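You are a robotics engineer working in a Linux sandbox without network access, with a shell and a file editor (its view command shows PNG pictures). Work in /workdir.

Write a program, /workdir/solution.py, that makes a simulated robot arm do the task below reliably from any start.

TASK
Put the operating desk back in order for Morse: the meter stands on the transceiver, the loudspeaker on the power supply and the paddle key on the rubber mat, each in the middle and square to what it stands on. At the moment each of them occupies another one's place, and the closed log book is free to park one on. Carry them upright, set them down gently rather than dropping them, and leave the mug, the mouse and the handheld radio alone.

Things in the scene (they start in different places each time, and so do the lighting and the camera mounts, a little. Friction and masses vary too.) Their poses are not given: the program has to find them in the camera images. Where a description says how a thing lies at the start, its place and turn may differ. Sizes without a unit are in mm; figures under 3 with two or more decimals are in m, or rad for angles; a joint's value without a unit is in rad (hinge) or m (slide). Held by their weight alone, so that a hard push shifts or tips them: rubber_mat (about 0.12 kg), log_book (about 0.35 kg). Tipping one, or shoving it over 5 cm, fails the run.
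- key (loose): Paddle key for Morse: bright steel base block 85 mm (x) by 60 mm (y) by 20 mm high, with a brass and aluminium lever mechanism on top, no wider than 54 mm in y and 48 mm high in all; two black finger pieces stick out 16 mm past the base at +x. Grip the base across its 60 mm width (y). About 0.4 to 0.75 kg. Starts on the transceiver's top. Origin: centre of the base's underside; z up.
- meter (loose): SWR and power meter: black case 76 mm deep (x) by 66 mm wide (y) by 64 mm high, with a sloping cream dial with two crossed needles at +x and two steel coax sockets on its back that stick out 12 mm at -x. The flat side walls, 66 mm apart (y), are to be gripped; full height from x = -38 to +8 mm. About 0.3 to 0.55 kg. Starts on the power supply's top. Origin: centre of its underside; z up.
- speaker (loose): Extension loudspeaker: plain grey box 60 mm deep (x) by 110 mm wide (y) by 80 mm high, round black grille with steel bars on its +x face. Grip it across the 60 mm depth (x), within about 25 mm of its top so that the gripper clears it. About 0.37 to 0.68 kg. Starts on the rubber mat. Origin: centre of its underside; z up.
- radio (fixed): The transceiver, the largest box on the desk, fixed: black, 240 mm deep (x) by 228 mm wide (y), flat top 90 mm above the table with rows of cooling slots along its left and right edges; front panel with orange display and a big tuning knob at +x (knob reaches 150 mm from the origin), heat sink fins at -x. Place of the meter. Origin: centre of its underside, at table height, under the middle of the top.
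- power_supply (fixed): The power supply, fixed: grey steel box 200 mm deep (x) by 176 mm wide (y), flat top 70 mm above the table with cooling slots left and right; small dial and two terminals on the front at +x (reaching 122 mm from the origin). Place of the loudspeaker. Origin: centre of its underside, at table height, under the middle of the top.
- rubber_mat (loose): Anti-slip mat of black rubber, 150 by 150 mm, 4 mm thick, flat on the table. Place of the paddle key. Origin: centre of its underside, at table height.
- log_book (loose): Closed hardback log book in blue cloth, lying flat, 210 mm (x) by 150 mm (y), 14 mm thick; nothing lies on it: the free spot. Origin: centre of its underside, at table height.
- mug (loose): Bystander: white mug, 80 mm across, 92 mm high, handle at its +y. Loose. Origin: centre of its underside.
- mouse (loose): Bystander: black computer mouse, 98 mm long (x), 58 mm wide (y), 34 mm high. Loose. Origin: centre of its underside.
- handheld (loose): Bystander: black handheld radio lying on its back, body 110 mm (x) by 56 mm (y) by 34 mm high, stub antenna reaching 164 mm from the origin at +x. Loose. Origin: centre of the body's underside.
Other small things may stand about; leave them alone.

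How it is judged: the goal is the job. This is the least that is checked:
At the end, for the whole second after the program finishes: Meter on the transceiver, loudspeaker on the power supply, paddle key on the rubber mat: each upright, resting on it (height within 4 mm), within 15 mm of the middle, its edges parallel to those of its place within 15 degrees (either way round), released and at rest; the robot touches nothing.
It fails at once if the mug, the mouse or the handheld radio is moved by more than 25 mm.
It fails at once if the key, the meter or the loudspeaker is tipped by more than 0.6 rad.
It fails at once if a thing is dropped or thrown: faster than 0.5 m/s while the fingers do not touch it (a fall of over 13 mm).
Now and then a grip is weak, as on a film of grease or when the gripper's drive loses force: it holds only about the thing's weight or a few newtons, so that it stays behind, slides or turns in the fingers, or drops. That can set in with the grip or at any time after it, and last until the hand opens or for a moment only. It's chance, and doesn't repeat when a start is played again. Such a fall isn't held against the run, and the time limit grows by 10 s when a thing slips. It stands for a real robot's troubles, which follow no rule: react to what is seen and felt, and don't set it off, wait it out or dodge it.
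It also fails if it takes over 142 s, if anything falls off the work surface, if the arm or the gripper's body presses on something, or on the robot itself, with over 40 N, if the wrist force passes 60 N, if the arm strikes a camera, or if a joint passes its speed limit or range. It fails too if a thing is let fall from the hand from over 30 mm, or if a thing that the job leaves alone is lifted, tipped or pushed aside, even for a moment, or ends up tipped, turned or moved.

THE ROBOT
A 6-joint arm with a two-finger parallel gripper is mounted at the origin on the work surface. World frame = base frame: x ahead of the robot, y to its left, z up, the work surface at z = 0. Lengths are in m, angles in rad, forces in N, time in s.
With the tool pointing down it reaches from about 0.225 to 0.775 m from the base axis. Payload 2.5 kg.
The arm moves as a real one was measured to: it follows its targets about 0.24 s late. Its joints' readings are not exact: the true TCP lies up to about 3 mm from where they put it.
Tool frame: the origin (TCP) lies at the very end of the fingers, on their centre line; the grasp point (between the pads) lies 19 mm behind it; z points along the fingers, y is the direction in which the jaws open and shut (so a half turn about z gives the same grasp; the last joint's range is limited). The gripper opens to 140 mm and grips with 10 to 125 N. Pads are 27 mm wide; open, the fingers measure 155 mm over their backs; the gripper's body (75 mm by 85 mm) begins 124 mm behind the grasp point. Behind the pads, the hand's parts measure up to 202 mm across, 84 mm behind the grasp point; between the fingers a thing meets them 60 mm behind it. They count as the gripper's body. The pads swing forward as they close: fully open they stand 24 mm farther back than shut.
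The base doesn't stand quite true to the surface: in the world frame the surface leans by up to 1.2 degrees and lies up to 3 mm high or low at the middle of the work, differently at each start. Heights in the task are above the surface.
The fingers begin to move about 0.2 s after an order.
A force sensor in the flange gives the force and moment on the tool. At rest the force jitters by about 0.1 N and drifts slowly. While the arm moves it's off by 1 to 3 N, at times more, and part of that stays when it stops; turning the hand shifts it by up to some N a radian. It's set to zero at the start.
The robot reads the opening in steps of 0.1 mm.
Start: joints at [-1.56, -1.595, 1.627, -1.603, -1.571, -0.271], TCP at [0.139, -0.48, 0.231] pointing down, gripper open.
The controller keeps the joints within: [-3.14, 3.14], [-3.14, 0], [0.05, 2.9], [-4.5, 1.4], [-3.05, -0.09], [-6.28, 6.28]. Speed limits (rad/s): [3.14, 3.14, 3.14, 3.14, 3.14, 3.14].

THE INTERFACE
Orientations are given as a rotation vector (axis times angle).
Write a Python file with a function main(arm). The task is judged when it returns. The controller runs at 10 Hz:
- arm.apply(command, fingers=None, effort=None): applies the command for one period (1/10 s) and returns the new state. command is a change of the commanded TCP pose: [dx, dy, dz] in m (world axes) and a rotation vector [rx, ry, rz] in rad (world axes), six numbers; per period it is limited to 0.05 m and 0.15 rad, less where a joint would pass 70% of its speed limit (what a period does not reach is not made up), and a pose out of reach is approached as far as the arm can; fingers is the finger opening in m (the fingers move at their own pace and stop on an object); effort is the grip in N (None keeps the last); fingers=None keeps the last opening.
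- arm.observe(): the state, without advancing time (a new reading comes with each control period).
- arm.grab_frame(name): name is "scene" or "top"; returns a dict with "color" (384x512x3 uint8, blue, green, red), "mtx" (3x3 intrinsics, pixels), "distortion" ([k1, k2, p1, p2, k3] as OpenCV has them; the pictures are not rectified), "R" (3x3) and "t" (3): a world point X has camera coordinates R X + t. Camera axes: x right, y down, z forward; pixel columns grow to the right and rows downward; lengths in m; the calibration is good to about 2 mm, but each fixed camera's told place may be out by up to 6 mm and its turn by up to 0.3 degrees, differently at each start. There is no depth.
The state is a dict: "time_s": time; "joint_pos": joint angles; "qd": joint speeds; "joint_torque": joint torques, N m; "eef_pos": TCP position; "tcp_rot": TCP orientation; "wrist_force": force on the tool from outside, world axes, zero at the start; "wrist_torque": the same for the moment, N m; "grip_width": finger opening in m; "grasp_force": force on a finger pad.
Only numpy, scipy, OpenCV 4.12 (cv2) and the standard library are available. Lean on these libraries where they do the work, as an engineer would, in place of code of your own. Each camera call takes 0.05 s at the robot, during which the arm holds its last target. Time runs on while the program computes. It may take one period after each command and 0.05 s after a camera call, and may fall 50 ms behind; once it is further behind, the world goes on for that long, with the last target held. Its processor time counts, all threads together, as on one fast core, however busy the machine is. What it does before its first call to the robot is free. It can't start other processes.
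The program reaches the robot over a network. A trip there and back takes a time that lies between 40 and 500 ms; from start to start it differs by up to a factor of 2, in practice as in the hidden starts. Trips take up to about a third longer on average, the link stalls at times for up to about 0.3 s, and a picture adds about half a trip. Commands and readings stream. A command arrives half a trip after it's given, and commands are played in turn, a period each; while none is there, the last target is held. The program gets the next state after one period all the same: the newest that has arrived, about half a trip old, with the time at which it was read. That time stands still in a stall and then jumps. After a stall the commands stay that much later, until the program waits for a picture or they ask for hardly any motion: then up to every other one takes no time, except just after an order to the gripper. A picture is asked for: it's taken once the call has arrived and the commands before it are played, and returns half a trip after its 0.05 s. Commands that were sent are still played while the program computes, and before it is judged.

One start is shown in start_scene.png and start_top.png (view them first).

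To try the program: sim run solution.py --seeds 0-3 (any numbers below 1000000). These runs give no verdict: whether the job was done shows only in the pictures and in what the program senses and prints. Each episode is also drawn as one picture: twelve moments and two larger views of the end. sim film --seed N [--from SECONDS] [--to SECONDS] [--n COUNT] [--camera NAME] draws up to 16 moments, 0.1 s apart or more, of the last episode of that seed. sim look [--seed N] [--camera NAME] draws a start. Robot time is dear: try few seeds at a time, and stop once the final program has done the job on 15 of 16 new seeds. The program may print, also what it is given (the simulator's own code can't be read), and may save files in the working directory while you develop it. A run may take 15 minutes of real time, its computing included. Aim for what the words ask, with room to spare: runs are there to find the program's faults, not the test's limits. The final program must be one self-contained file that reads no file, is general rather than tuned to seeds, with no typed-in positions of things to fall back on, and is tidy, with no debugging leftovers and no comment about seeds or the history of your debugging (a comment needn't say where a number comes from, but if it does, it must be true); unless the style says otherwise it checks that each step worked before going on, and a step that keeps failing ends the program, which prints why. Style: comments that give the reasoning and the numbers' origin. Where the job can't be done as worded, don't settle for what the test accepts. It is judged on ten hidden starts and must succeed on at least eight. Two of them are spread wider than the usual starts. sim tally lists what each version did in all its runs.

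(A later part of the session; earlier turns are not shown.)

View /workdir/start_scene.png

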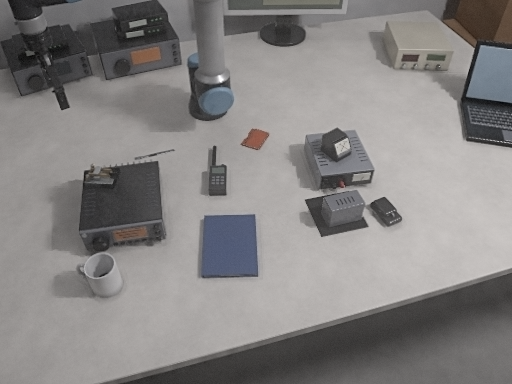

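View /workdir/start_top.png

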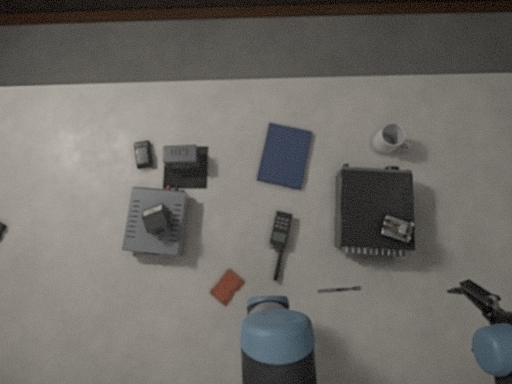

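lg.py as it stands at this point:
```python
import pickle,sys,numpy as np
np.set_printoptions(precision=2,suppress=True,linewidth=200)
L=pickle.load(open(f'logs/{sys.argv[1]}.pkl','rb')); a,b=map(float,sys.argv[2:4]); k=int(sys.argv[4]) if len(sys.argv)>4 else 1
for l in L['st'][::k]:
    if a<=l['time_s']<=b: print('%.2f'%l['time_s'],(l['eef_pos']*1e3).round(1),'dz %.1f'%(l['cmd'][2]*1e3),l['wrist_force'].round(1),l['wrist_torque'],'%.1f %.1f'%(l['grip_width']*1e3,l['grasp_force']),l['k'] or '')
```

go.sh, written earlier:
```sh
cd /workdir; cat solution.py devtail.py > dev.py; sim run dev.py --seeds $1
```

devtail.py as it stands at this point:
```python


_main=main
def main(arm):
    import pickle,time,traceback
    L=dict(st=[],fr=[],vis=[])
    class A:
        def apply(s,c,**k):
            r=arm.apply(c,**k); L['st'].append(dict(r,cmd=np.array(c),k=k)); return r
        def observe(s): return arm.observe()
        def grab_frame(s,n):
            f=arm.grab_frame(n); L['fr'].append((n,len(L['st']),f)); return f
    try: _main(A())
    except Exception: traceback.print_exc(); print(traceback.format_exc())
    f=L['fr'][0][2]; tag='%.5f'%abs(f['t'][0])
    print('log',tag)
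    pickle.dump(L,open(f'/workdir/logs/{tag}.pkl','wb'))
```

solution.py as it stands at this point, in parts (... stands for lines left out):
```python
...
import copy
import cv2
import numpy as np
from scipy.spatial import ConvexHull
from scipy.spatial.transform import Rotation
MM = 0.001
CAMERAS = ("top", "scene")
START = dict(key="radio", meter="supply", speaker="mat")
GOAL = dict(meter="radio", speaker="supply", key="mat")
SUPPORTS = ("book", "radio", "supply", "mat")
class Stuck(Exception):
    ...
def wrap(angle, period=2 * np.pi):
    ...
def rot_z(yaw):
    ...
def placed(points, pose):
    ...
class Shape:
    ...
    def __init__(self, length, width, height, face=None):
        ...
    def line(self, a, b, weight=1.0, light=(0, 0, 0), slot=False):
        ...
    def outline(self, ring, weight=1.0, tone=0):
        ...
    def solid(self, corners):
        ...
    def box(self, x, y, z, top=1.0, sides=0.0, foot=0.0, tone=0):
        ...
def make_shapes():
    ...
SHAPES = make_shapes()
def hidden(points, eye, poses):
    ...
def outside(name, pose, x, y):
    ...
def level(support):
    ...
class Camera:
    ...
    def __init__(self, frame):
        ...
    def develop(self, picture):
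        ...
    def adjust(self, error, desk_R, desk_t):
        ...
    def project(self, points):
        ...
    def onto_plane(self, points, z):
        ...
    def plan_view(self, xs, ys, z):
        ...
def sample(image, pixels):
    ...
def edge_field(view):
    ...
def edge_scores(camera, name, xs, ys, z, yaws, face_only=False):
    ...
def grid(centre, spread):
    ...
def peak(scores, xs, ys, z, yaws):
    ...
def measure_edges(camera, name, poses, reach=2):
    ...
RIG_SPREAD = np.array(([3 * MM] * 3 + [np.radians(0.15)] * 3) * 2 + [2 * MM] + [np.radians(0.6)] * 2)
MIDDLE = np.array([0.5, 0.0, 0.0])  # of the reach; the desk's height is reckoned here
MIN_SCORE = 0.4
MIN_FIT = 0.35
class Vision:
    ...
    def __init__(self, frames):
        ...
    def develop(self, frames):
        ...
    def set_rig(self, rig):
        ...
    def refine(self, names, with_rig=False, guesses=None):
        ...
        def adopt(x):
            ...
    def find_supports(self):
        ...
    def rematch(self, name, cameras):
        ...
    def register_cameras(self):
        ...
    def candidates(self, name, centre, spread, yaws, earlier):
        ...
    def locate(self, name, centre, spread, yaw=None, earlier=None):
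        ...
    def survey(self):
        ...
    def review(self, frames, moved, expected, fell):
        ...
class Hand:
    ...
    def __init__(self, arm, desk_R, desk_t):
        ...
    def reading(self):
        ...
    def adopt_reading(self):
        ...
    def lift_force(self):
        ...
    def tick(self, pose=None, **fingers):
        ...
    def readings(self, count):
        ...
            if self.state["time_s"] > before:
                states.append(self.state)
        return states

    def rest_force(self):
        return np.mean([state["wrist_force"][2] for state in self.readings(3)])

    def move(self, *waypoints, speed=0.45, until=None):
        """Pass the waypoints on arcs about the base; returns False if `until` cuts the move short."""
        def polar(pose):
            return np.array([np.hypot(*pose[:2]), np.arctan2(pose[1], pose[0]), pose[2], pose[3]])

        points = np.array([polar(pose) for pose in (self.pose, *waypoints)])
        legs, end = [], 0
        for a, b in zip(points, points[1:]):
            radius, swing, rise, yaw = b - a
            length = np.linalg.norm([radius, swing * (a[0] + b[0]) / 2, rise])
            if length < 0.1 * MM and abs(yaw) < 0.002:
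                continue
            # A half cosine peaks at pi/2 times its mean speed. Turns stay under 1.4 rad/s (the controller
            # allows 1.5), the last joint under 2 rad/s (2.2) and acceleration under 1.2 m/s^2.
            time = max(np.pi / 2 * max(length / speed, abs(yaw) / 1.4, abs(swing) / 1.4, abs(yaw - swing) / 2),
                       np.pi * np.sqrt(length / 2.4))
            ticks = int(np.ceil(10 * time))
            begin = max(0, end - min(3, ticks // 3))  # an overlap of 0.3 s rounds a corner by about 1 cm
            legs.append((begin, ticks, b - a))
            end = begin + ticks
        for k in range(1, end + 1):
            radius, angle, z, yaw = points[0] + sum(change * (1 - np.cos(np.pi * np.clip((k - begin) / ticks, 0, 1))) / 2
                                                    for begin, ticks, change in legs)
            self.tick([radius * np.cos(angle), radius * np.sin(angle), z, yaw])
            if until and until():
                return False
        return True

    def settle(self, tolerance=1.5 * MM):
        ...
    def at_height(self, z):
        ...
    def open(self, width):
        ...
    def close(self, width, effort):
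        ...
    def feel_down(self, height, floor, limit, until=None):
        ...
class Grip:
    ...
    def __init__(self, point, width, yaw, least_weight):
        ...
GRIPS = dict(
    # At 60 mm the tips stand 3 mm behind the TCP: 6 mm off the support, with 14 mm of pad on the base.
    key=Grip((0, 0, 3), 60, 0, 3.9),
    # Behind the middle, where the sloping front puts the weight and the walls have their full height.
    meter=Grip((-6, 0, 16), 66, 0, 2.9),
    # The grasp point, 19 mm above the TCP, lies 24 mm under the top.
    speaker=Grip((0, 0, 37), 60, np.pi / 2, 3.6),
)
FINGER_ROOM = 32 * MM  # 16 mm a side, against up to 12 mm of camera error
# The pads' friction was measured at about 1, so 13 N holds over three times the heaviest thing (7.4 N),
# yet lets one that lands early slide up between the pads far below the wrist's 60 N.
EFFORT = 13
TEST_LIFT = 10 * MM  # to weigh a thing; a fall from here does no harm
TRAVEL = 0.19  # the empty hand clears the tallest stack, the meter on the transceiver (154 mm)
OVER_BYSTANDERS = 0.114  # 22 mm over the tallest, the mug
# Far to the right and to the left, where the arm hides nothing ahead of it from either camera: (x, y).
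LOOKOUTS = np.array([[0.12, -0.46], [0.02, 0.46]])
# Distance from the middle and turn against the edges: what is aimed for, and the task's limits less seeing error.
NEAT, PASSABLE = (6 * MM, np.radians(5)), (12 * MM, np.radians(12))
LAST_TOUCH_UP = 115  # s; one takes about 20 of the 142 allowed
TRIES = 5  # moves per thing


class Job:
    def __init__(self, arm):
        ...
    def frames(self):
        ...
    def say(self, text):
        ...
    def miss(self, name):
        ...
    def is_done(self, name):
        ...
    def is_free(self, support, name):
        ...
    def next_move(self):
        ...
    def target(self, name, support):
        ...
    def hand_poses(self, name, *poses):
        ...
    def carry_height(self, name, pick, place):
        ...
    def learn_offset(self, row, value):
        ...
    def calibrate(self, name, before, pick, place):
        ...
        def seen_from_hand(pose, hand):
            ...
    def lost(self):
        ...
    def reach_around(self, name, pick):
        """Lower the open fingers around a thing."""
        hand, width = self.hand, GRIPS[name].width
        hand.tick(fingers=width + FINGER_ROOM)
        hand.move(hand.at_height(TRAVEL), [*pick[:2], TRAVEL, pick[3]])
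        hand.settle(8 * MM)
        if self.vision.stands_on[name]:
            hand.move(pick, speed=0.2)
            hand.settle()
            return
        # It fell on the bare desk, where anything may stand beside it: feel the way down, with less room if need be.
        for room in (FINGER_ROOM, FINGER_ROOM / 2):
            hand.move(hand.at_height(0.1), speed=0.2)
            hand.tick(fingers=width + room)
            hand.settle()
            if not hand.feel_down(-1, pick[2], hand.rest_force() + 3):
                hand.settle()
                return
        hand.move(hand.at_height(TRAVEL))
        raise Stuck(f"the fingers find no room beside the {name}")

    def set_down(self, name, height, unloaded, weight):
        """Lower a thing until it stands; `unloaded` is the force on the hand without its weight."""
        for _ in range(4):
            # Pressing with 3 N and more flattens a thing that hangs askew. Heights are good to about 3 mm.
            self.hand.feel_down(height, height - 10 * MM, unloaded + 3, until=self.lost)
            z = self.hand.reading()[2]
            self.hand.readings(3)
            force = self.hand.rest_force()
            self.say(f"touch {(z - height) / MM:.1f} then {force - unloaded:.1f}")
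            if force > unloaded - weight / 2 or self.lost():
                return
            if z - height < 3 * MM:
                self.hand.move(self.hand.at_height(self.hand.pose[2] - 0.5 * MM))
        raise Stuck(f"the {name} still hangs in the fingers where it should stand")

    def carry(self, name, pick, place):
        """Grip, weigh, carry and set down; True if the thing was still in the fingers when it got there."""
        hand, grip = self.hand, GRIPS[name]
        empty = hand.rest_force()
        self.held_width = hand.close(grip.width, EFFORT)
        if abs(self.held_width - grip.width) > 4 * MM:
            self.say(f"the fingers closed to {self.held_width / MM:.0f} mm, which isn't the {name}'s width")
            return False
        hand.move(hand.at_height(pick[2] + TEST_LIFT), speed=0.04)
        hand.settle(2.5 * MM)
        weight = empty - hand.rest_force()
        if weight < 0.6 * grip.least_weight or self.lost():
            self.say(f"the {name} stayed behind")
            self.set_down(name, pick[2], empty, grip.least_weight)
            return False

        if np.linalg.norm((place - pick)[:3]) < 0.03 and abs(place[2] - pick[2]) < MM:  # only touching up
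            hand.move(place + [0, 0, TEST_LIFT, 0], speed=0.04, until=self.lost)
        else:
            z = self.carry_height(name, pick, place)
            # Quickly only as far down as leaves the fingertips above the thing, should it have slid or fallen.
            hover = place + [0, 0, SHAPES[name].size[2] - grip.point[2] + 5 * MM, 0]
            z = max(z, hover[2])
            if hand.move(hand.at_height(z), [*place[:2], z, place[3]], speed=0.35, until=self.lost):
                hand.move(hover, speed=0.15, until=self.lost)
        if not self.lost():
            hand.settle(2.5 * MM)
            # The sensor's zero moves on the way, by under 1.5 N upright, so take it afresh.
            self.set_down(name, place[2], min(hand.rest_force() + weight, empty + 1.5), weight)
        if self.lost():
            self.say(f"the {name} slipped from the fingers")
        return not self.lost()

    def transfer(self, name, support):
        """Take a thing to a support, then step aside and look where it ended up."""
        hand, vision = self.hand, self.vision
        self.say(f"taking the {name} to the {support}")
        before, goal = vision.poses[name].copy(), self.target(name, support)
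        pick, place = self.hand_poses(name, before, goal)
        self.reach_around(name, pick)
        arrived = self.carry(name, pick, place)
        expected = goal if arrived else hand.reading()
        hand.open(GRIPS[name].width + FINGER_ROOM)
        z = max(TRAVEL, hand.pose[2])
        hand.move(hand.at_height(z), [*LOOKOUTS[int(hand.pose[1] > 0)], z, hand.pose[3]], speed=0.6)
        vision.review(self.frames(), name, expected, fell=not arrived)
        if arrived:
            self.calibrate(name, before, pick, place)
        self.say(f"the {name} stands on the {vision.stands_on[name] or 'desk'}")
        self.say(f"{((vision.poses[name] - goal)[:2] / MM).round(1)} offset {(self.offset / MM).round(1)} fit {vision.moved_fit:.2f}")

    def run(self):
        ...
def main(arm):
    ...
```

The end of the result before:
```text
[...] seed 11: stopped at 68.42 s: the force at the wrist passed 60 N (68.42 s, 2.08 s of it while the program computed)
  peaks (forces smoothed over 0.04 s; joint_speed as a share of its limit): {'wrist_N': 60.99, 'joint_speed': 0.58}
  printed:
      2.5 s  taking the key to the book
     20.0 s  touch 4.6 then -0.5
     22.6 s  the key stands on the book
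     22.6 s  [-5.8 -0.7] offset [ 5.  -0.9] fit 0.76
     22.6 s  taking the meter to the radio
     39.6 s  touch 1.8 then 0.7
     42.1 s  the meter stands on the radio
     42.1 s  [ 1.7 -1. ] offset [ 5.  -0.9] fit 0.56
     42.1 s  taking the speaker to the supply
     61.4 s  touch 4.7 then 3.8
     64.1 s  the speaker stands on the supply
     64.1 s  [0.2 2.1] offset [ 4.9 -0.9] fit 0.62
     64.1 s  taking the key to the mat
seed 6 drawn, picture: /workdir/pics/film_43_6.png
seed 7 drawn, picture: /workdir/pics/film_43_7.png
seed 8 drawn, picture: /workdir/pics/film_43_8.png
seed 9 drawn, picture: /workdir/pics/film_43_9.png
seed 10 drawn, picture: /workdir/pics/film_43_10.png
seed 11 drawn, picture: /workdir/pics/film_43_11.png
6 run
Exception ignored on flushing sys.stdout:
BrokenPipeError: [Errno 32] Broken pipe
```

```bash
cd /workdir; ls -t logs | head -7; sim film --seed 9 --from 23 --to 26.1 --n 8;  sim film --seed 11 --from 66 --to 68.4 --n 8; python3 lg.py 0.01024 31 43
```

View /workdir/pics/film_43_9.png

View /workdir/pics/film_43_11.png

```text
0.01202.pkl
0.01024.pkl
0.04888.pkl
0.02638.pkl
0.06196.pkl
0.04133.pkl
0.02097.pkl
picture: /workdir/pics/part_0_9.png
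picture: /workdir/pics/part_1_11.png
31.02 [ 500.2 -364.4  120.7] dz -3.1 [-5.2 -9.3  0. ] [-0.29  0.12 -0.37] 98.1 0.0 
31.12 [ 499.9 -364.3  106.8] dz 0.0 [-5.2 -9.6 -0.7] [-0.29  0.13 -0.38] 98.1 0.0 
31.21 [ 499.7 -364.1   97.3] dz 0.0 [-5.5 -9.1 -0. ] [-0.28  0.14 -0.38] 98.1 0.0 
31.32 [ 499.5 -364.    90.7] dz 0.0 [-6.  -8.8  0.2] [-0.29  0.12 -0.37] 98.1 0.0 
31.42 [ 499.4 -364.    87.8] dz 0.0 [-5.6 -8.9 -0.1] [-0.28  0.14 -0.37] 98.1 0.0 
31.52 [ 499.4 -364.    86.4] dz 0.0 [-6.  -9.6  0.1] [-0.28  0.14 -0.38] 98.1 0.0 
31.62 [ 499.4 -364.    85.9] dz 0.0 [-5.9 -9.2 -0. ] [-0.28  0.13 -0.38] 98.1 0.0 
31.72 [ 499.4 -364.    85.6] dz 0.0 [-5.5 -9.1 -0.1] [-0.29  0.14 -0.38] 98.1 0.0 
31.82 [ 499.4 -364.    85.5] dz 0.0 [-5.8 -9.  -0.2] [-0.28  0.15 -0.38] 98.1 0.0 
31.92 [ 499.4 -364.    85.4] dz 0.0 [-6.2 -9.1  0. ] [-0.28  0.15 -0.38] 98.1 0.0 {'fingers': np.float64(0.092056), 'effort': 13}
32.02 [ 499.4 -364.    85.4] dz 0.0 [-5.9 -8.8  0.2] [-0.28  0.15 -0.38] 98.1 0.0 {'fingers': np.float64(0.086056), 'effort': 13}
32.12 [ 499.4 -364.    85.4] dz 0.0 [-5.9 -9.   0.2] [-0.27  0.16 -0.38] 98.1 0.0 {'fingers': np.float64(0.08005599999999999), 'effort': 13}
32.22 [ 499.4 -364.    85.4] dz 0.0 [-6.1 -9.2  0. ] [-0.28  0.15 -0.38] 92.1 0.0 {'fingers': np.float64(0.07405599999999998), 'effort': 13}
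32.32 [ 499.4 -364.    85.4] dz 0.0 [-5.7 -9.2  0.1] [-0.28  0.14 -0.37] 86.1 0.0 {'fingers': np.float64(0.06805599999999998), 'effort': 13}
32.42 [ 499.4 -364.    85.4] dz 0.0 [-6.  -8.9  0. ] [-0.28  0.16 -0.38] 80.1 0.0 {'fingers': np.float64(0.06205599999999997), 'effort': 13}
32.52 [ 499.4 -364.    85.4] dz 0.0 [-5.8 -8.9  0.3] [-0.28  0.14 -0.38] 74.1 0.0 {'fingers': 0.046}
32.62 [ 499.3 -364.    85.5] dz 0.0 [-6.2 -8.7  0.2] [-0.27  0.17 -0.39] 68.1 0.0 
32.72 [ 499.3 -364.1   85.5] dz 0.0 [-6.3 -9.5  2.6] [-0.39  0.54 -0.35] 65.8 14.2 
32.82 [ 499.3 -364.1   85.5] dz 0.0 [-6.2 -9.4  1.8] [-0.4   0.55 -0.36] 65.8 14.2 
32.92 [ 499.3 -364.1   85.5] dz 1.5 [-6.1 -9.   1.3] [-0.32  0.38 -0.38] 65.7 14.7 
33.02 [ 499.3 -364.    85.5] dz 3.5 [-6.1 -9.3  1.1] [-0.37  0.33 -0.39] 65.7 14.7 
33.12 [ 499.3 -363.9   85.7] dz 3.5 [-5.4 -9.3 -1.1] [-0.35  0.12 -0.39] 65.7 14.5 
33.22 [ 499.3 -363.9   86.9] dz 1.5 [-5.6 -8.9 -1.3] [-0.28  0.14 -0.39] 65.7 14.0 
33.32 [ 499.4 -363.9   89.3] dz 0.0 [-5.7 -8.9 -1.2] [-0.27  0.19 -0.38] 65.7 13.4 
33.42 [ 499.4 -363.9   91.9] dz 0.0 [-5.6 -9.4 -1.2] [-0.29  0.22 -0.38] 65.7 13.4 
33.52 [ 499.4 -363.9   93.6] dz 0.0 [-5.2 -8.9 -1.1] [-0.29  0.19 -0.38] 65.7 13.4 
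33.62 [ 499.5 -363.9   94.5] dz 0.0 [-5.5 -9.4 -1.3] [-0.3   0.17 -0.39] 65.7 13.4 
33.72 [ 499.5 -363.9   94.9] dz 0.0 [-5.8 -9.1 -0.7] [-0.29  0.14 -0.38] 65.7 13.4 
33.82 [ 499.5 -363.9   95.1] dz 0.0 [-5.3 -9.2 -1.1] [-0.33  0.06 -0.39] 65.7 13.4 
33.92 [ 499.5 -363.9   95.2] dz -1.6 [-5.3 -9.1 -1. ] [-0.32  0.05 -0.39] 65.7 13.4 
34.02 [ 499.5 -363.9   95.2] dz -1.6 [-5.3 -9.  -0.5] [-0.28  0.09 -0.4 ] 65.7 13.4 
34.11 [ 499.5 -364.    95.1] dz -0.7 [-5.9 -8.9  1.6] [-0.2   0.37 -0.38] 65.7 13.6 
34.22 [ 499.5 -364.1   94.2] dz -0.1 [-5.6 -9.2  1.5] [-0.29  0.34 -0.38] 65.7 14.0 
34.32 [ 499.5 -364.1   93.1] dz -0.9 [-5.4 -9.2  1.5] [-0.3   0.32 -0.36] 65.7 14.4 
34.42 [ 499.5 -364.1   92.3] dz -1.1 [-5.6 -9.   1.8] [-0.29  0.33 -0.36] 65.7 14.7 
34.51 [ 499.4 -364.1   91.7] dz -0.8 [-5.8 -9.1  1.8] [-0.29  0.35 -0.37] 65.7 15.0 
34.62 [ 499.4 -364.1   90.9] dz -0.6 [-5.9 -9.   1.9] [-0.28  0.37 -0.37] 65.7 15.4 
34.72 [ 499.4 -364.1   90. ] dz -0.5 [-6.1 -8.7  2. ] [-0.3   0.37 -0.37] 65.7 15.7 
34.81 [ 499.4 -364.1   89.3] dz -0.2 [-6.6 -9.3  1.7] [-0.29  0.41 -0.39] 65.7 16.0 
34.92 [ 499.4 -364.1   88.6] dz -0.2 [-6.2 -9.1  1.5] [-0.28  0.41 -0.38] 65.7 16.4 
35.01 [ 499.4 -364.1   88.1] dz -0.2 [-6.5 -9.4  1.9] [-0.3   0.41 -0.39] 65.7 16.6 
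35.12 [ 499.4 -364.1   87.7] dz -0.1 [-6.1 -9.2  1.8] [-0.29  0.41 -0.39] 65.7 16.8 
35.22 [ 499.4 -364.1   87.4] dz -0.3 [-6.2 -9.   2.1] [-0.29  0.41 -0.37] 65.7 16.9 
35.31 [ 499.4 -364.1   87.3] dz -0.3 [-6.4 -8.9  2.1] [-0.29  0.43 -0.39] 65.7 17.0 
35.42 [ 499.4 -364.1   87. ] dz -0.2 [-6.5 -9.1  1.8] [-0.29  0.43 -0.37] 65.7 17.1 
35.52 [ 499.4 -364.1   86.8] dz -0.2 [-6.4 -8.7  1.7] [-0.29  0.43 -0.38] 65.7 17.2 
35.62 [ 499.4 -364.1   86.6] dz -0.2 [-6.1 -9.1  1.7] [-0.29  0.43 -0.38] 65.7 17.3 
35.72 [ 499.4 -364.1   86.4] dz -0.2 [-6.2 -9.2  2. ] [-0.3   0.43 -0.38] 65.7 17.5 
35.82 [ 499.3 -364.1   86.2] dz -0.2 [-6.3 -9.   1.7] [-0.29  0.43 -0.38] 65.7 17.6 
35.92 [ 499.3 -364.1   85.9] dz -0.2 [-6.  -9.   1.8] [-0.3   0.44 -0.37] 65.7 17.7 
36.02 [ 499.3 -364.1   85.7] dz -0.2 [-6.4 -8.9  2.1] [-0.3   0.45 -0.37] 65.7 17.8 
36.12 [ 499.3 -364.1   85.5] dz -0.2 [-6.2 -9.   1.9] [-0.29  0.44 -0.38] 65.7 17.9 
36.22 [ 499.3 -364.1   85.3] dz -0.2 [-6.3 -8.9  2.2] [-0.29  0.44 -0.38] 65.7 18.0 
36.32 [ 499.3 -364.1   85.1] dz -0.2 [-6.7 -8.9  1.9] [-0.29  0.45 -0.39] 65.7 18.1 
36.42 [ 499.3 -364.1   84.9] dz -0.2 [-6.4 -9.   2. ] [-0.3   0.44 -0.38] 65.7 18.2 
36.52 [ 499.3 -364.1   84.6] dz -0.2 [-6.3 -8.9  2.1] [-0.29  0.45 -0.38] 65.7 18.3 
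36.62 [ 499.3 -364.1   84.4] dz -0.2 [-6.2 -9.2  2.1] [-0.29  0.45 -0.38] 65.7 18.5 
36.72 [ 499.3 -364.1   84.2] dz -0.2 [-5.9 -8.7  2.2] [-0.29  0.44 -0.37] 65.7 18.6 
36.82 [ 499.3 -364.1   84. ] dz -0.2 [-6.  -9.2  2.1] [-0.29  0.44 -0.37] 65.7 18.7 
36.92 [ 499.3 -364.1   83.8] dz -0.2 [-6.1 -8.8  2.2] [-0.29  0.44 -0.37] 65.7 18.8 
37.02 [ 499.3 -364.1   83.6] dz -0.2 [-6.1 -9.4  2.2] [-0.3   0.44 -0.38] 65.7 18.9 
37.12 [ 499.3 -364.1   83.4] dz -0.2 [-5.8 -9.3  2. ] [-0.3   0.45 -0.38] 65.7 19.0 
37.22 [ 499.3 -364.1   83.1] dz -0.2 [-6.3 -9.2  1.9] [-0.29  0.45 -0.38] 65.7 19.1 
37.32 [ 499.3 -364.1   82.9] dz -0.2 [-6.2 -9.4  1.9] [-0.29  0.45 -0.38] 65.7 19.3 
37.42 [ 499.3 -364.1   82.7] dz -0.2 [-6.3 -9.2  1.7] [-0.3   0.45 -0.39] 65.7 19.4 
37.52 [ 499.3 -364.1   82.5] dz -0.2 [-6.4 -9.2  2.1] [-0.3   0.45 -0.39] 65.7 19.5 
37.61 [ 499.3 -364.1   82.3] dz -0.2 [-6.4 -9.2  2.2] [-0.29  0.46 -0.39] 65.7 19.6 
37.72 [ 499.3 -364.1   82.1] dz -0.2 [-6.4 -9.3  1.9] [-0.3   0.46 -0.39] 65.7 19.7 
37.82 [ 499.3 -364.1   81.9] dz -0.2 [-6.2 -9.5  1.9] [-0.3   0.46 -0.39] 65.7 19.8 
37.92 [ 499.3 -364.1   81.7] dz -0.2 [-6.2 -9.4  1.9] [-0.3   0.45 -0.39] 65.7 20.0 
38.02 [ 499.3 -364.1   81.4] dz -0.2 [-6.2 -9.   2.3] [-0.3   0.44 -0.39] 65.7 20.1 
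38.12 [ 499.3 -364.1   81.2] dz -0.2 [-6.3 -9.1  2.2] [-0.3   0.44 -0.39] 65.7 20.2 
38.21 [ 499.3 -364.1   81. ] dz -0.2 [-6.1 -9.2  1.6] [-0.29  0.46 -0.39] 65.7 20.3 
38.32 [ 499.3 -364.1   80.8] dz -0.2 [-5.7 -9.3  2.2] [-0.31  0.44 -0.39] 65.7 20.4 
38.42 [ 499.3 -364.1   80.6] dz -0.2 [-6.3 -9.3  2.3] [-0.31  0.45 -0.39] 65.7 20.6 
38.52 [ 499.3 -364.1   80.4] dz -0.2 [-6.3 -9.2  2.5] [-0.29  0.46 -0.38] 65.7 20.7 
38.61 [ 499.3 -364.1   80.2] dz -0.2 [-6.3 -8.9  2.3] [-0.3   0.45 -0.39] 65.7 20.8 
38.72 [ 499.3 -364.1   80. ] dz -0.2 [-6.  -9.3  2.7] [-0.3   0.44 -0.38] 65.7 20.9 
38.81 [ 499.3 -364.1   79.8] dz -0.2 [-6.1 -9.3  2.5] [-0.3   0.45 -0.38] 65.7 21.1 
38.92 [ 499.3 -364.1   79.5] dz -0.2 [-6.  -9.3  2.4] [-0.3   0.45 -0.39] 65.7 21.2 
39.02 [ 499.3 -364.1   79.3] dz -0.2 [-6.3 -9.2  2.6] [-0.3   0.45 -0.38] 65.7 21.3 
39.12 [ 499.3 -364.1   79.1] dz -0.2 [-6.5 -8.9  2.4] [-0.3   0.46 -0.38] 65.7 21.5 
39.22 [ 499.3 -364.1   78.9] dz -0.2 [-6.2 -9.1  2.6] [-0.3   0.46 -0.39] 65.7 21.6 
39.32 [ 499.3 -364.1   78.7] dz -0.2 [-6.4 -9.   2.5] [-0.29  0.46 -0.38] 65.7 21.7 
39.42 [ 499.3 -364.1   78.5] dz -0.2 [-6.7 -9.2  2.7] [-0.29  0.46 -0.39] 65.7 21.8 
39.52 [ 499.3 -364.1   78.3] dz -0.2 [-6.6 -9.2  2.8] [-0.29  0.47 -0.4 ] 65.7 22.0 
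39.61 [ 499.3 -364.1   78.1] dz -0.2 [-6.9 -9.4  2.6] [-0.3   0.47 -0.4 ] 65.7 22.1 
39.72 [ 499.3 -364.1   77.9] dz -0.2 [-6.8 -9.   2.5] [-0.31  0.47 -0.4 ] 65.7 22.3 
39.82 [ 499.2 -364.1   77.7] dz -0.2 [-6.6 -9.2  2.6] [-0.29  0.47 -0.39] 65.7 22.4 
39.92 [ 499.2 -364.1   77.5] dz -0.2 [-6.4 -8.9  2.4] [-0.3   0.46 -0.39] 65.7 22.5 
40.02 [ 499.2 -364.1   77.3] dz -0.2 [-6.5 -9.5  2.6] [-0.3   0.47 -0.4 ] 65.7 22.7 
40.11 [ 499.2 -364.1   77.1] dz -0.2 [-6.5 -9.4  2.9] [-0.29  0.47 -0.39] 65.7 22.8 
40.22 [ 499.2 -364.1   76.8] dz -0.2 [-6.5 -9.2  2.9] [-0.3   0.47 -0.39] 65.7 22.9 
40.31 [ 499.2 -364.1   76.7] dz 0.9 [-6.4 -9.   2.9] [-0.29  0.47 -0.38] 65.7 23.1 
40.42 [ 499.2 -364.1   76.4] dz 0.0 [-6.7 -9.   2.9] [-0.3   0.46 -0.39] 65.7 23.2 
40.52 [ 499.2 -364.1   76.4] dz 0.0 [-5.7 -9.7  0.2] [-0.55  0.19 -0.38] 65.7 23.2 
40.62 [ 499.2 -364.    76.5] dz 0.0 [-5.3 -9.7 -1.3] [-0.54  0.07 -0.37] 65.7 23.0 
40.72 [ 499.2 -363.9   76.5] dz 0.0 [-5.3 -9.6 -1.7] [-0.49  0.05 -0.36] 65.7 23.0 
40.75 [ 499.2 -363.9   76.6] dz 0.0 [-5.5 -9.5 -2. ] [-0.48  0.06 -0.37] 65.7 23.0 
40.91 [ 499.2 -363.9   76.6] dz 0.0 [-5.2 -9.5 -2. ] [-0.45  0.06 -0.36] 65.7 22.9 
41.02 [ 499.2 -363.9   76.6] dz -0.5 [-5.3 -9.5 -2.1] [-0.46  0.05 -0.36] 65.7 22.9 
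41.12 [ 499.2 -363.9   76.6] dz -0.6 [-5.2 -9.4 -2.1] [-0.44  0.07 -0.36] 65.7 22.9 
41.22 [ 499.2 -363.9   76.6] dz -0.4 [-5.7 -8.8  0.3] [-0.2   0.34 -0.37] 65.7 23.1 
41.31 [ 499.2 -363.9   76.5] dz 0.0 [-6.9 -8.6  2.7] [-0.1   0.56 -0.37] 65.7 23.2 
41.42 [ 499.2 -364.    76.2] dz 0.0 [-6.7 -8.7  2.7] [-0.23  0.54 -0.37] 65.7 23.4 
41.52 [ 499.2 -364.1   75.9] dz 0.0 [-6.8 -9.1  2.4] [-0.27  0.54 -0.37] 65.7 23.6 
41.62 [ 499.2 -364.1   75.7] dz 0.0 [-6.9 -9.3  2.8] [-0.27  0.53 -0.36] 65.7 23.7 
41.72 [ 499.2 -364.1   75.7] dz 0.0 [-6.8 -9.2  2.6] [-0.27  0.54 -0.36] 65.7 23.8 
41.82 [ 499.2 -364.1   75.6] dz 0.0 [-6.3 -8.8  2.5] [-0.27  0.55 -0.36] 65.7 23.8 
41.91 [ 499.2 -364.1   75.6] dz 0.0 [-6.6 -9.   2.7] [-0.28  0.55 -0.36] 65.7 23.8 
42.02 [ 499.2 -364.1   75.6] dz 0.0 [-6.9 -9.   2.7] [-0.27  0.55 -0.36] 65.7 23.8 
42.12 [ 499.2 -364.1   75.6] dz 0.0 [-6.6 -9.   2.9] [-0.27  0.55 -0.37] 65.7 23.8 
42.22 [ 499.2 -364.1   75.6] dz 0.0 [-6.7 -8.8  2.7] [-0.28  0.56 -0.36] 65.7 23.8 
42.32 [ 499.2 -364.1   75.6] dz 0.0 [-6.7 -9.   2.8] [-0.27  0.56 -0.37] 65.7 23.8 
42.42 [ 499.2 -364.1   75.6] dz 0.0 [-6.8 -9.   2.4] [-0.27  0.56 -0.35] 65.7 23.8 
42.51 [ 499.2 -364.1   75.6] dz 0.0 [-6.5 -9.1  2.7] [-0.27  0.55 -0.37] 65.7 23.8 
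42.62 [ 499.2 -364.1   75.6] dz 0.0 [-6.8 -9.   2.7] [-0.27  0.55 -0.36] 65.7 23.8 
42.72 [ 499.2 -364.1   75.6] dz 0.0 [-6.6 -9.1  2.5] [-0.27  0.55 -0.36] 65.7 23.8 {'fingers': 0.098}
42.82 [ 499.2 -364.1   75.6] dz 0.0 [-6.6 -9.   2.5] [-0.27  0.55 -0.36] 65.7 23.8 
42.92 [ 499.2 -364.1   75.6] dz 0.0 [-6.8 -9.   2.7] [-0.27  0.55 -0.37] 65.7 23.8
```

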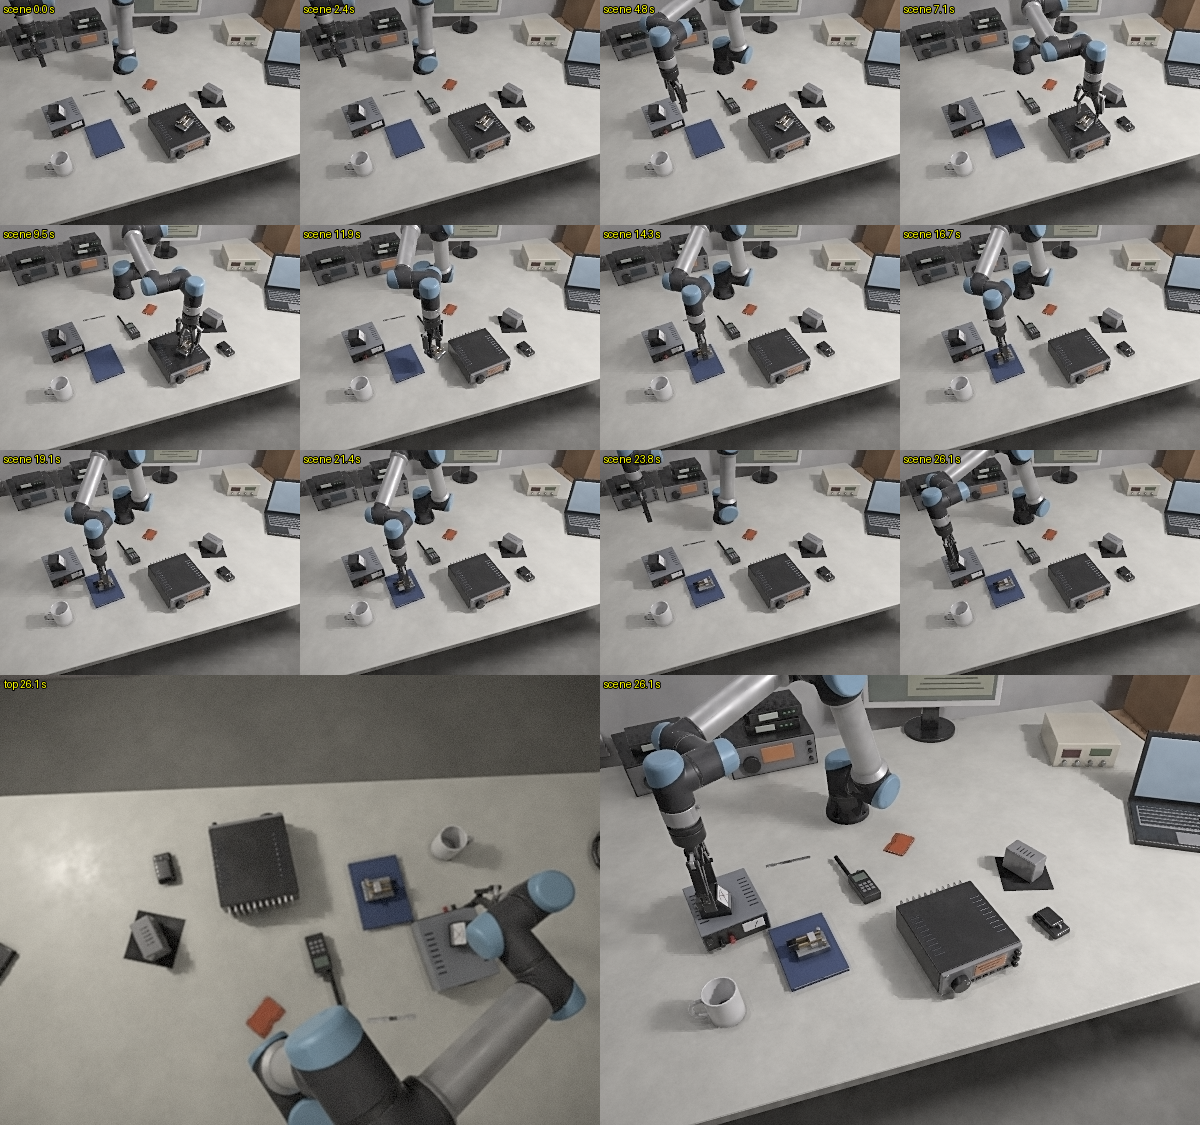

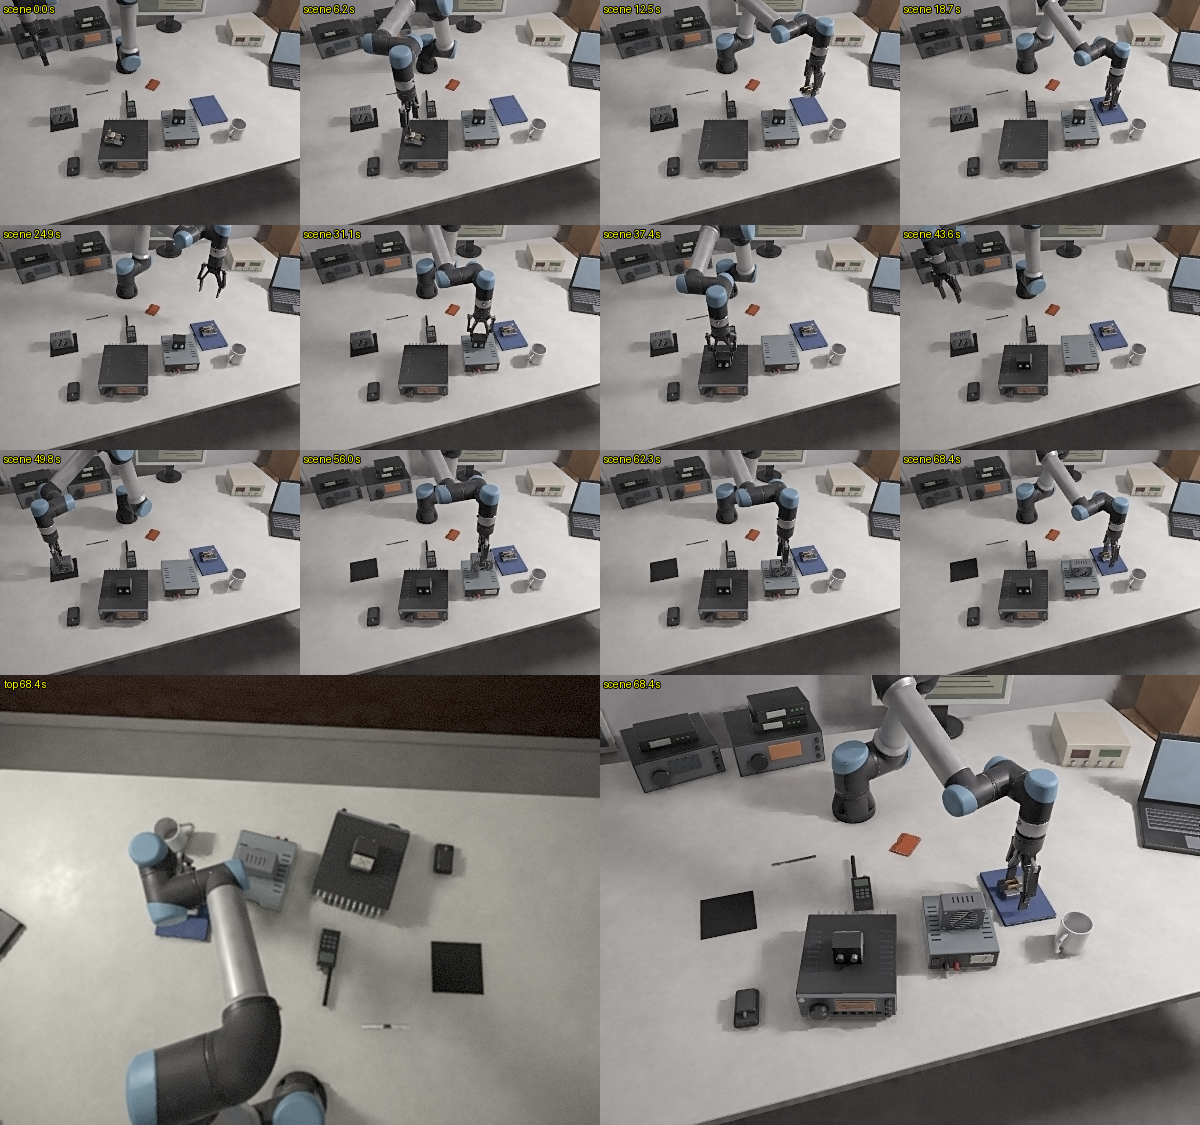

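```bash
cd /workdir; python3 - <<'E'
s=open('solution.py').read()
s=s.replace(", z, hand.pose[3]], speed=0.6)",", z, hand.pose[3]])")
s=s.replace("swing * (a[0] + b[0]) / 2, rise]","swing * max(a[0], b[0]), rise]").replace("speed=0.45, until=None","speed=0.47, until=None")
s=s.replace('''            # A half cosine peaks at pi/2 times its mean speed. Turns stay under 1.4 rad/s (the controller
            # allows 1.5), the last joint under 2 rad/s (2.2) and acceleration under 1.2 m/s^2.
''','''            # A half cosine peaks at pi/2 times its mean speed. The controller drops whatever passes 0.5 m/s,
            # 1.5 rad/s or 2.2 rad/s in a joint, so stay below these, and below 1.2 m/s^2 for the grip's sake.
''')
s=s.replace("hand.settle(8 * MM)","hand.settle(2.5 * MM)")
s=s.replace("FINGER_ROOM = 32 * MM  # 16 mm a side","FINGER_ROOM = 36 * MM  # 18 mm a side")
s=s.replace("NEAT, PASSABLE = (6 * MM","NEAT, PASSABLE = (7 * MM")
s=s.replace('''            self.say(f"the {name} stayed behind")
            self.set_down(name, pick[2], empty, grip.least_weight)
''','''            self.say(f"the {name} stayed behind")  # the support still bears it, so the fingers may open
''')
s=s.replace('''        for _ in range(4):
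            # Pressing with 3 N and more flattens a thing that hangs askew. Heights are good to about 3 mm.
            self.hand.feel_down(height, height - 10 * MM, unloaded + 3, until=self.lost)
''','''        forces = []

        def let_go():
            """A weak grip slides and never builds up force, but the weight stays off the hand."""
            forces.append(self.hand.lift_force)
            return self.lost() or (len(forces) >= 8 and min(forces[-8:]) > unloaded - weight / 4)

        for _ in range(4):
            # Pressing with 3 N and more flattens a thing that hangs askew. Heights are good to about 5 mm.
            self.hand.feel_down(height, height - 10 * MM, unloaded + 3, until=let_go)
''')
open('solution.py','w').write(s)
s=open('devtail.py').read()
s=s.replace("""    try: _main(A())
    except Exception: traceback.print_exc(); print(traceback.format_exc())
    f=L['fr'][0][2]; tag='%.5f'%abs(f['t'][0])
    print('log',tag)
    pickle.dump(L,open(f'/workdir/logs/{tag}.pkl','wb'))""","""    try: _main(A())
    finally:
        f=L['fr'][0][2]; tag='%.5f'%abs(f['t'][0])
        pickle.dump(L,open(f'/workdir/logs/{tag}.pkl','wb')); print('log',tag)""")
s=s.replace("    class A:\n","""    _ad=Hand.adopt_reading
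    def ad(s):
        if s.pose.any(): print('RESYNC',s.state['time_s'],((s.reading()-s.pose)*1e3).round(1))
        _ad(s)
    Hand.adopt_reading=ad
    class A:
""")
open('devtail.py','w').write(s)
E
bash go.sh 9,11,12,13 || bash go.sh 9-12
```

```text
seed 9: ran (116.77 s, 4.5 s of it while the program computed)
  peaks (forces smoothed over 0.04 s; joint_speed as a share of its limit): {'wrist_N': 21.56, 'joint_speed': 0.53}
  printed:
      2.6 s  taking the key to the book
     10.3 s  the key stayed behind
     14.2 s  the key stands on the radio
     14.2 s  [113. 399.] offset [0. 0.] fit 0.78
     14.2 s  taking the key to the book
     23.4 s  the key stayed behind
     27.4 s  the key stands on the radio
     27.4 s  [117.  403.3] offset [0. 0.] fit 0.78
     27.4 s  taking the key to the book
     46.8 s  touch 1.6 then -0.2
     50.0 s  the key stands on the book
     50.0 s  [2.9 9.2] offset [-2.7 -5.7] fit 0.79
     50.0 s  taking the meter to the radio
     67.6 s  touch -2.2 then 0.6
     71.5 s  the meter stands on the radio
     71.5 s  [2.8 0.7] offset [-3.8 -5.7] fit 0.57
     71.5 s  taking the speaker to the supply
     90.3 s  touch 3.5 then 3.0
     92.3 s  the speaker stands on the supply
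     92.3 s  [ 1.4 -0.8] offset [-4.4 -5.9] fit 0.65
     92.3 s  taking the key to the mat
    111.9 s  touch -2.7 then 2.6
    114.8 s  the key stands on the mat
    114.8 s  [-1.3 -0.6] offset [-4.1 -5.6] fit 0.69
    114.8 s  meter on the radio: 2.8 mm off the middle, 0.6 degrees askew
    114.8 s  speaker on the supply: 2.0 mm off the middle, 0.0 degrees askew
    114.8 s  key on the mat: 1.4 mm off the middle, 0.2 degrees askew
    The desk is in order.
    log 0.03699
seed 11: ran (90.53 s, 2.18 s of it while the program computed)
  peaks (forces smoothed over 0.04 s; joint_speed as a share of its limit): {'wrist_N': 17.46, 'joint_speed': 0.58}
  printed:
      2.5 s  taking the key to the book
     22.0 s  touch -2.6 then -0.2
     25.2 s  the key stands on the book
     25.2 s  [-6.2 -1.2] offset [ 5.4 -0.8] fit 0.76
     25.2 s  taking the meter to the radio
     41.3 s  touch 1.7 then 0.5
     44.7 s  the meter stands on the radio
     44.7 s  [ 2.5 -1.3] offset [ 5.3 -0.7] fit 0.60
     44.7 s  taking the speaker to the supply
     63.1 s  touch 0.2 then 2.9
     66.8 s  the speaker stands on the supply
     66.8 s  [0.4 2.1] offset [ 5.2 -0.7] fit 0.64
     66.8 s  taking the key to the mat
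     86.4 s  touch 1.8 then 4.7
     88.6 s  the key stands on the mat
     88.6 s  [ 2.4 -1.3] offset [ 4.5 -0.1] fit 0.74
     88.6 s  meter on the radio: 2.8 mm off the middle, 1.2 degrees askew
     88.6 s  speaker on the supply: 1.8 mm off the middle, 0.3 degrees askew
     88.6 s  key on the mat: 2.7 mm off the middle, 1.6 degrees askew
    The desk is in order.
    log 0.00295
seed 12: ran (104.38 s, 3.74 s of it while the program computed)
  peaks (forces smoothed over 0.04 s; joint_speed as a share of its limit): {'wrist_N': 13.52, 'joint_speed': 0.53}
  printed:
      2.5 s  taking the key to the book
     20.5 s  touch -1.3 then -0.7
     22.8 s  the key stands on the book
     22.8 s  [2.  5.3] offset [-1.8 -4.2] fit 0.80
     22.8 s  taking the meter to the radio
     41.4 s  touch -0.5 then 0.9
     44.9 s  the meter stands on the radio
     44.9 s  [-1.7  0.9] offset [-1.9 -4.7] fit 0.55
     44.9 s  taking the speaker to the supply
     64.5 s  touch 0.2 then 3.5
     68.2 s  the speaker stands on the supply
     68.2 s  [ 3.4 10.9] offset [-2.1 -4.8] fit 0.50
     68.2 s  taking the key to the mat
     77.7 s  the key slipped from the fingers
     79.7 s  the key stands on the book
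     79.7 s  [ -50.7 -680.3] offset [-2.1 -4.8] fit 0.80
     79.7 s  taking the key to the mat
     99.6 s  touch 2.1 then 4.6
    102.3 s  the key stands on the mat
    102.3 s  [-1.5  0.4] offset [-1.8 -4.6] fit 0.74
    102.3 s  meter on the radio: 1.9 mm off the middle, 0.5 degrees askew
    102.3 s  speaker on the supply: 0.7 mm off the middle, 0.8 degrees askew
    102.3 s  key on the mat: 1.4 mm off the middle, 0.7 degrees askew
    The desk is in order.
    log 0.04914
seed 13: ran (106.67 s, 3.42 s of it while the program computed)
  peaks (forces smoothed over 0.04 s; joint_speed as a share of its limit): {'wrist_N': 16.19, 'joint_speed': 0.34}
  printed:
      2.7 s  taking the key to the book
     11.1 s  the key slipped from the fingers
     15.0 s  the key stands on the radio
     15.0 s  [ 330.2 -199. ] offset [0. 0.] fit 0.73
     15.0 s  taking the key to the book
     34.4 s  touch 1.6 then -0.3
     36.8 s  the key stands on the book
     36.8 s  [2.9 4.3] offset [-2.2 -4.2] fit 0.80
     36.8 s  taking the meter to the radio
     55.1 s  touch 5.9 then 0.7
     58.9 s  the meter stands on the radio
     58.9 s  [-2.3  1. ] offset [-1.7 -3.7] fit 0.41
     58.9 s  taking the speaker to the supply
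     76.3 s  touch -0.5 then 3.6
     78.4 s  the speaker stands on the supply
     78.4 s  [ 3.5 -0.5] offset [-2.8 -3.9] fit 0.60
     78.4 s  taking the key to the mat
    101.2 s  touch -2.8 then 4.3
    104.7 s  the key stands on the mat
    104.7 s  [-0.6 -1.1] offset [-2.6 -3.7] fit 0.80
    104.7 s  meter on the radio: 1.9 mm off the middle, 2.8 degrees askew
    104.7 s  speaker on the supply: 3.6 mm off the middle, 0.9 degrees askew
    104.7 s  key on the mat: 1.3 mm off the middle, 0.3 degrees askew
    The desk is in order.
    log 0.01930
seed 9 drawn, picture: /workdir/pics/film_47_9.png
seed 11 drawn, picture: /workdir/pics/film_47_11.png
seed 12 drawn, picture: /workdir/pics/film_47_12.png
seed 13 drawn, picture: /workdir/pics/film_47_13.png
4 run
```

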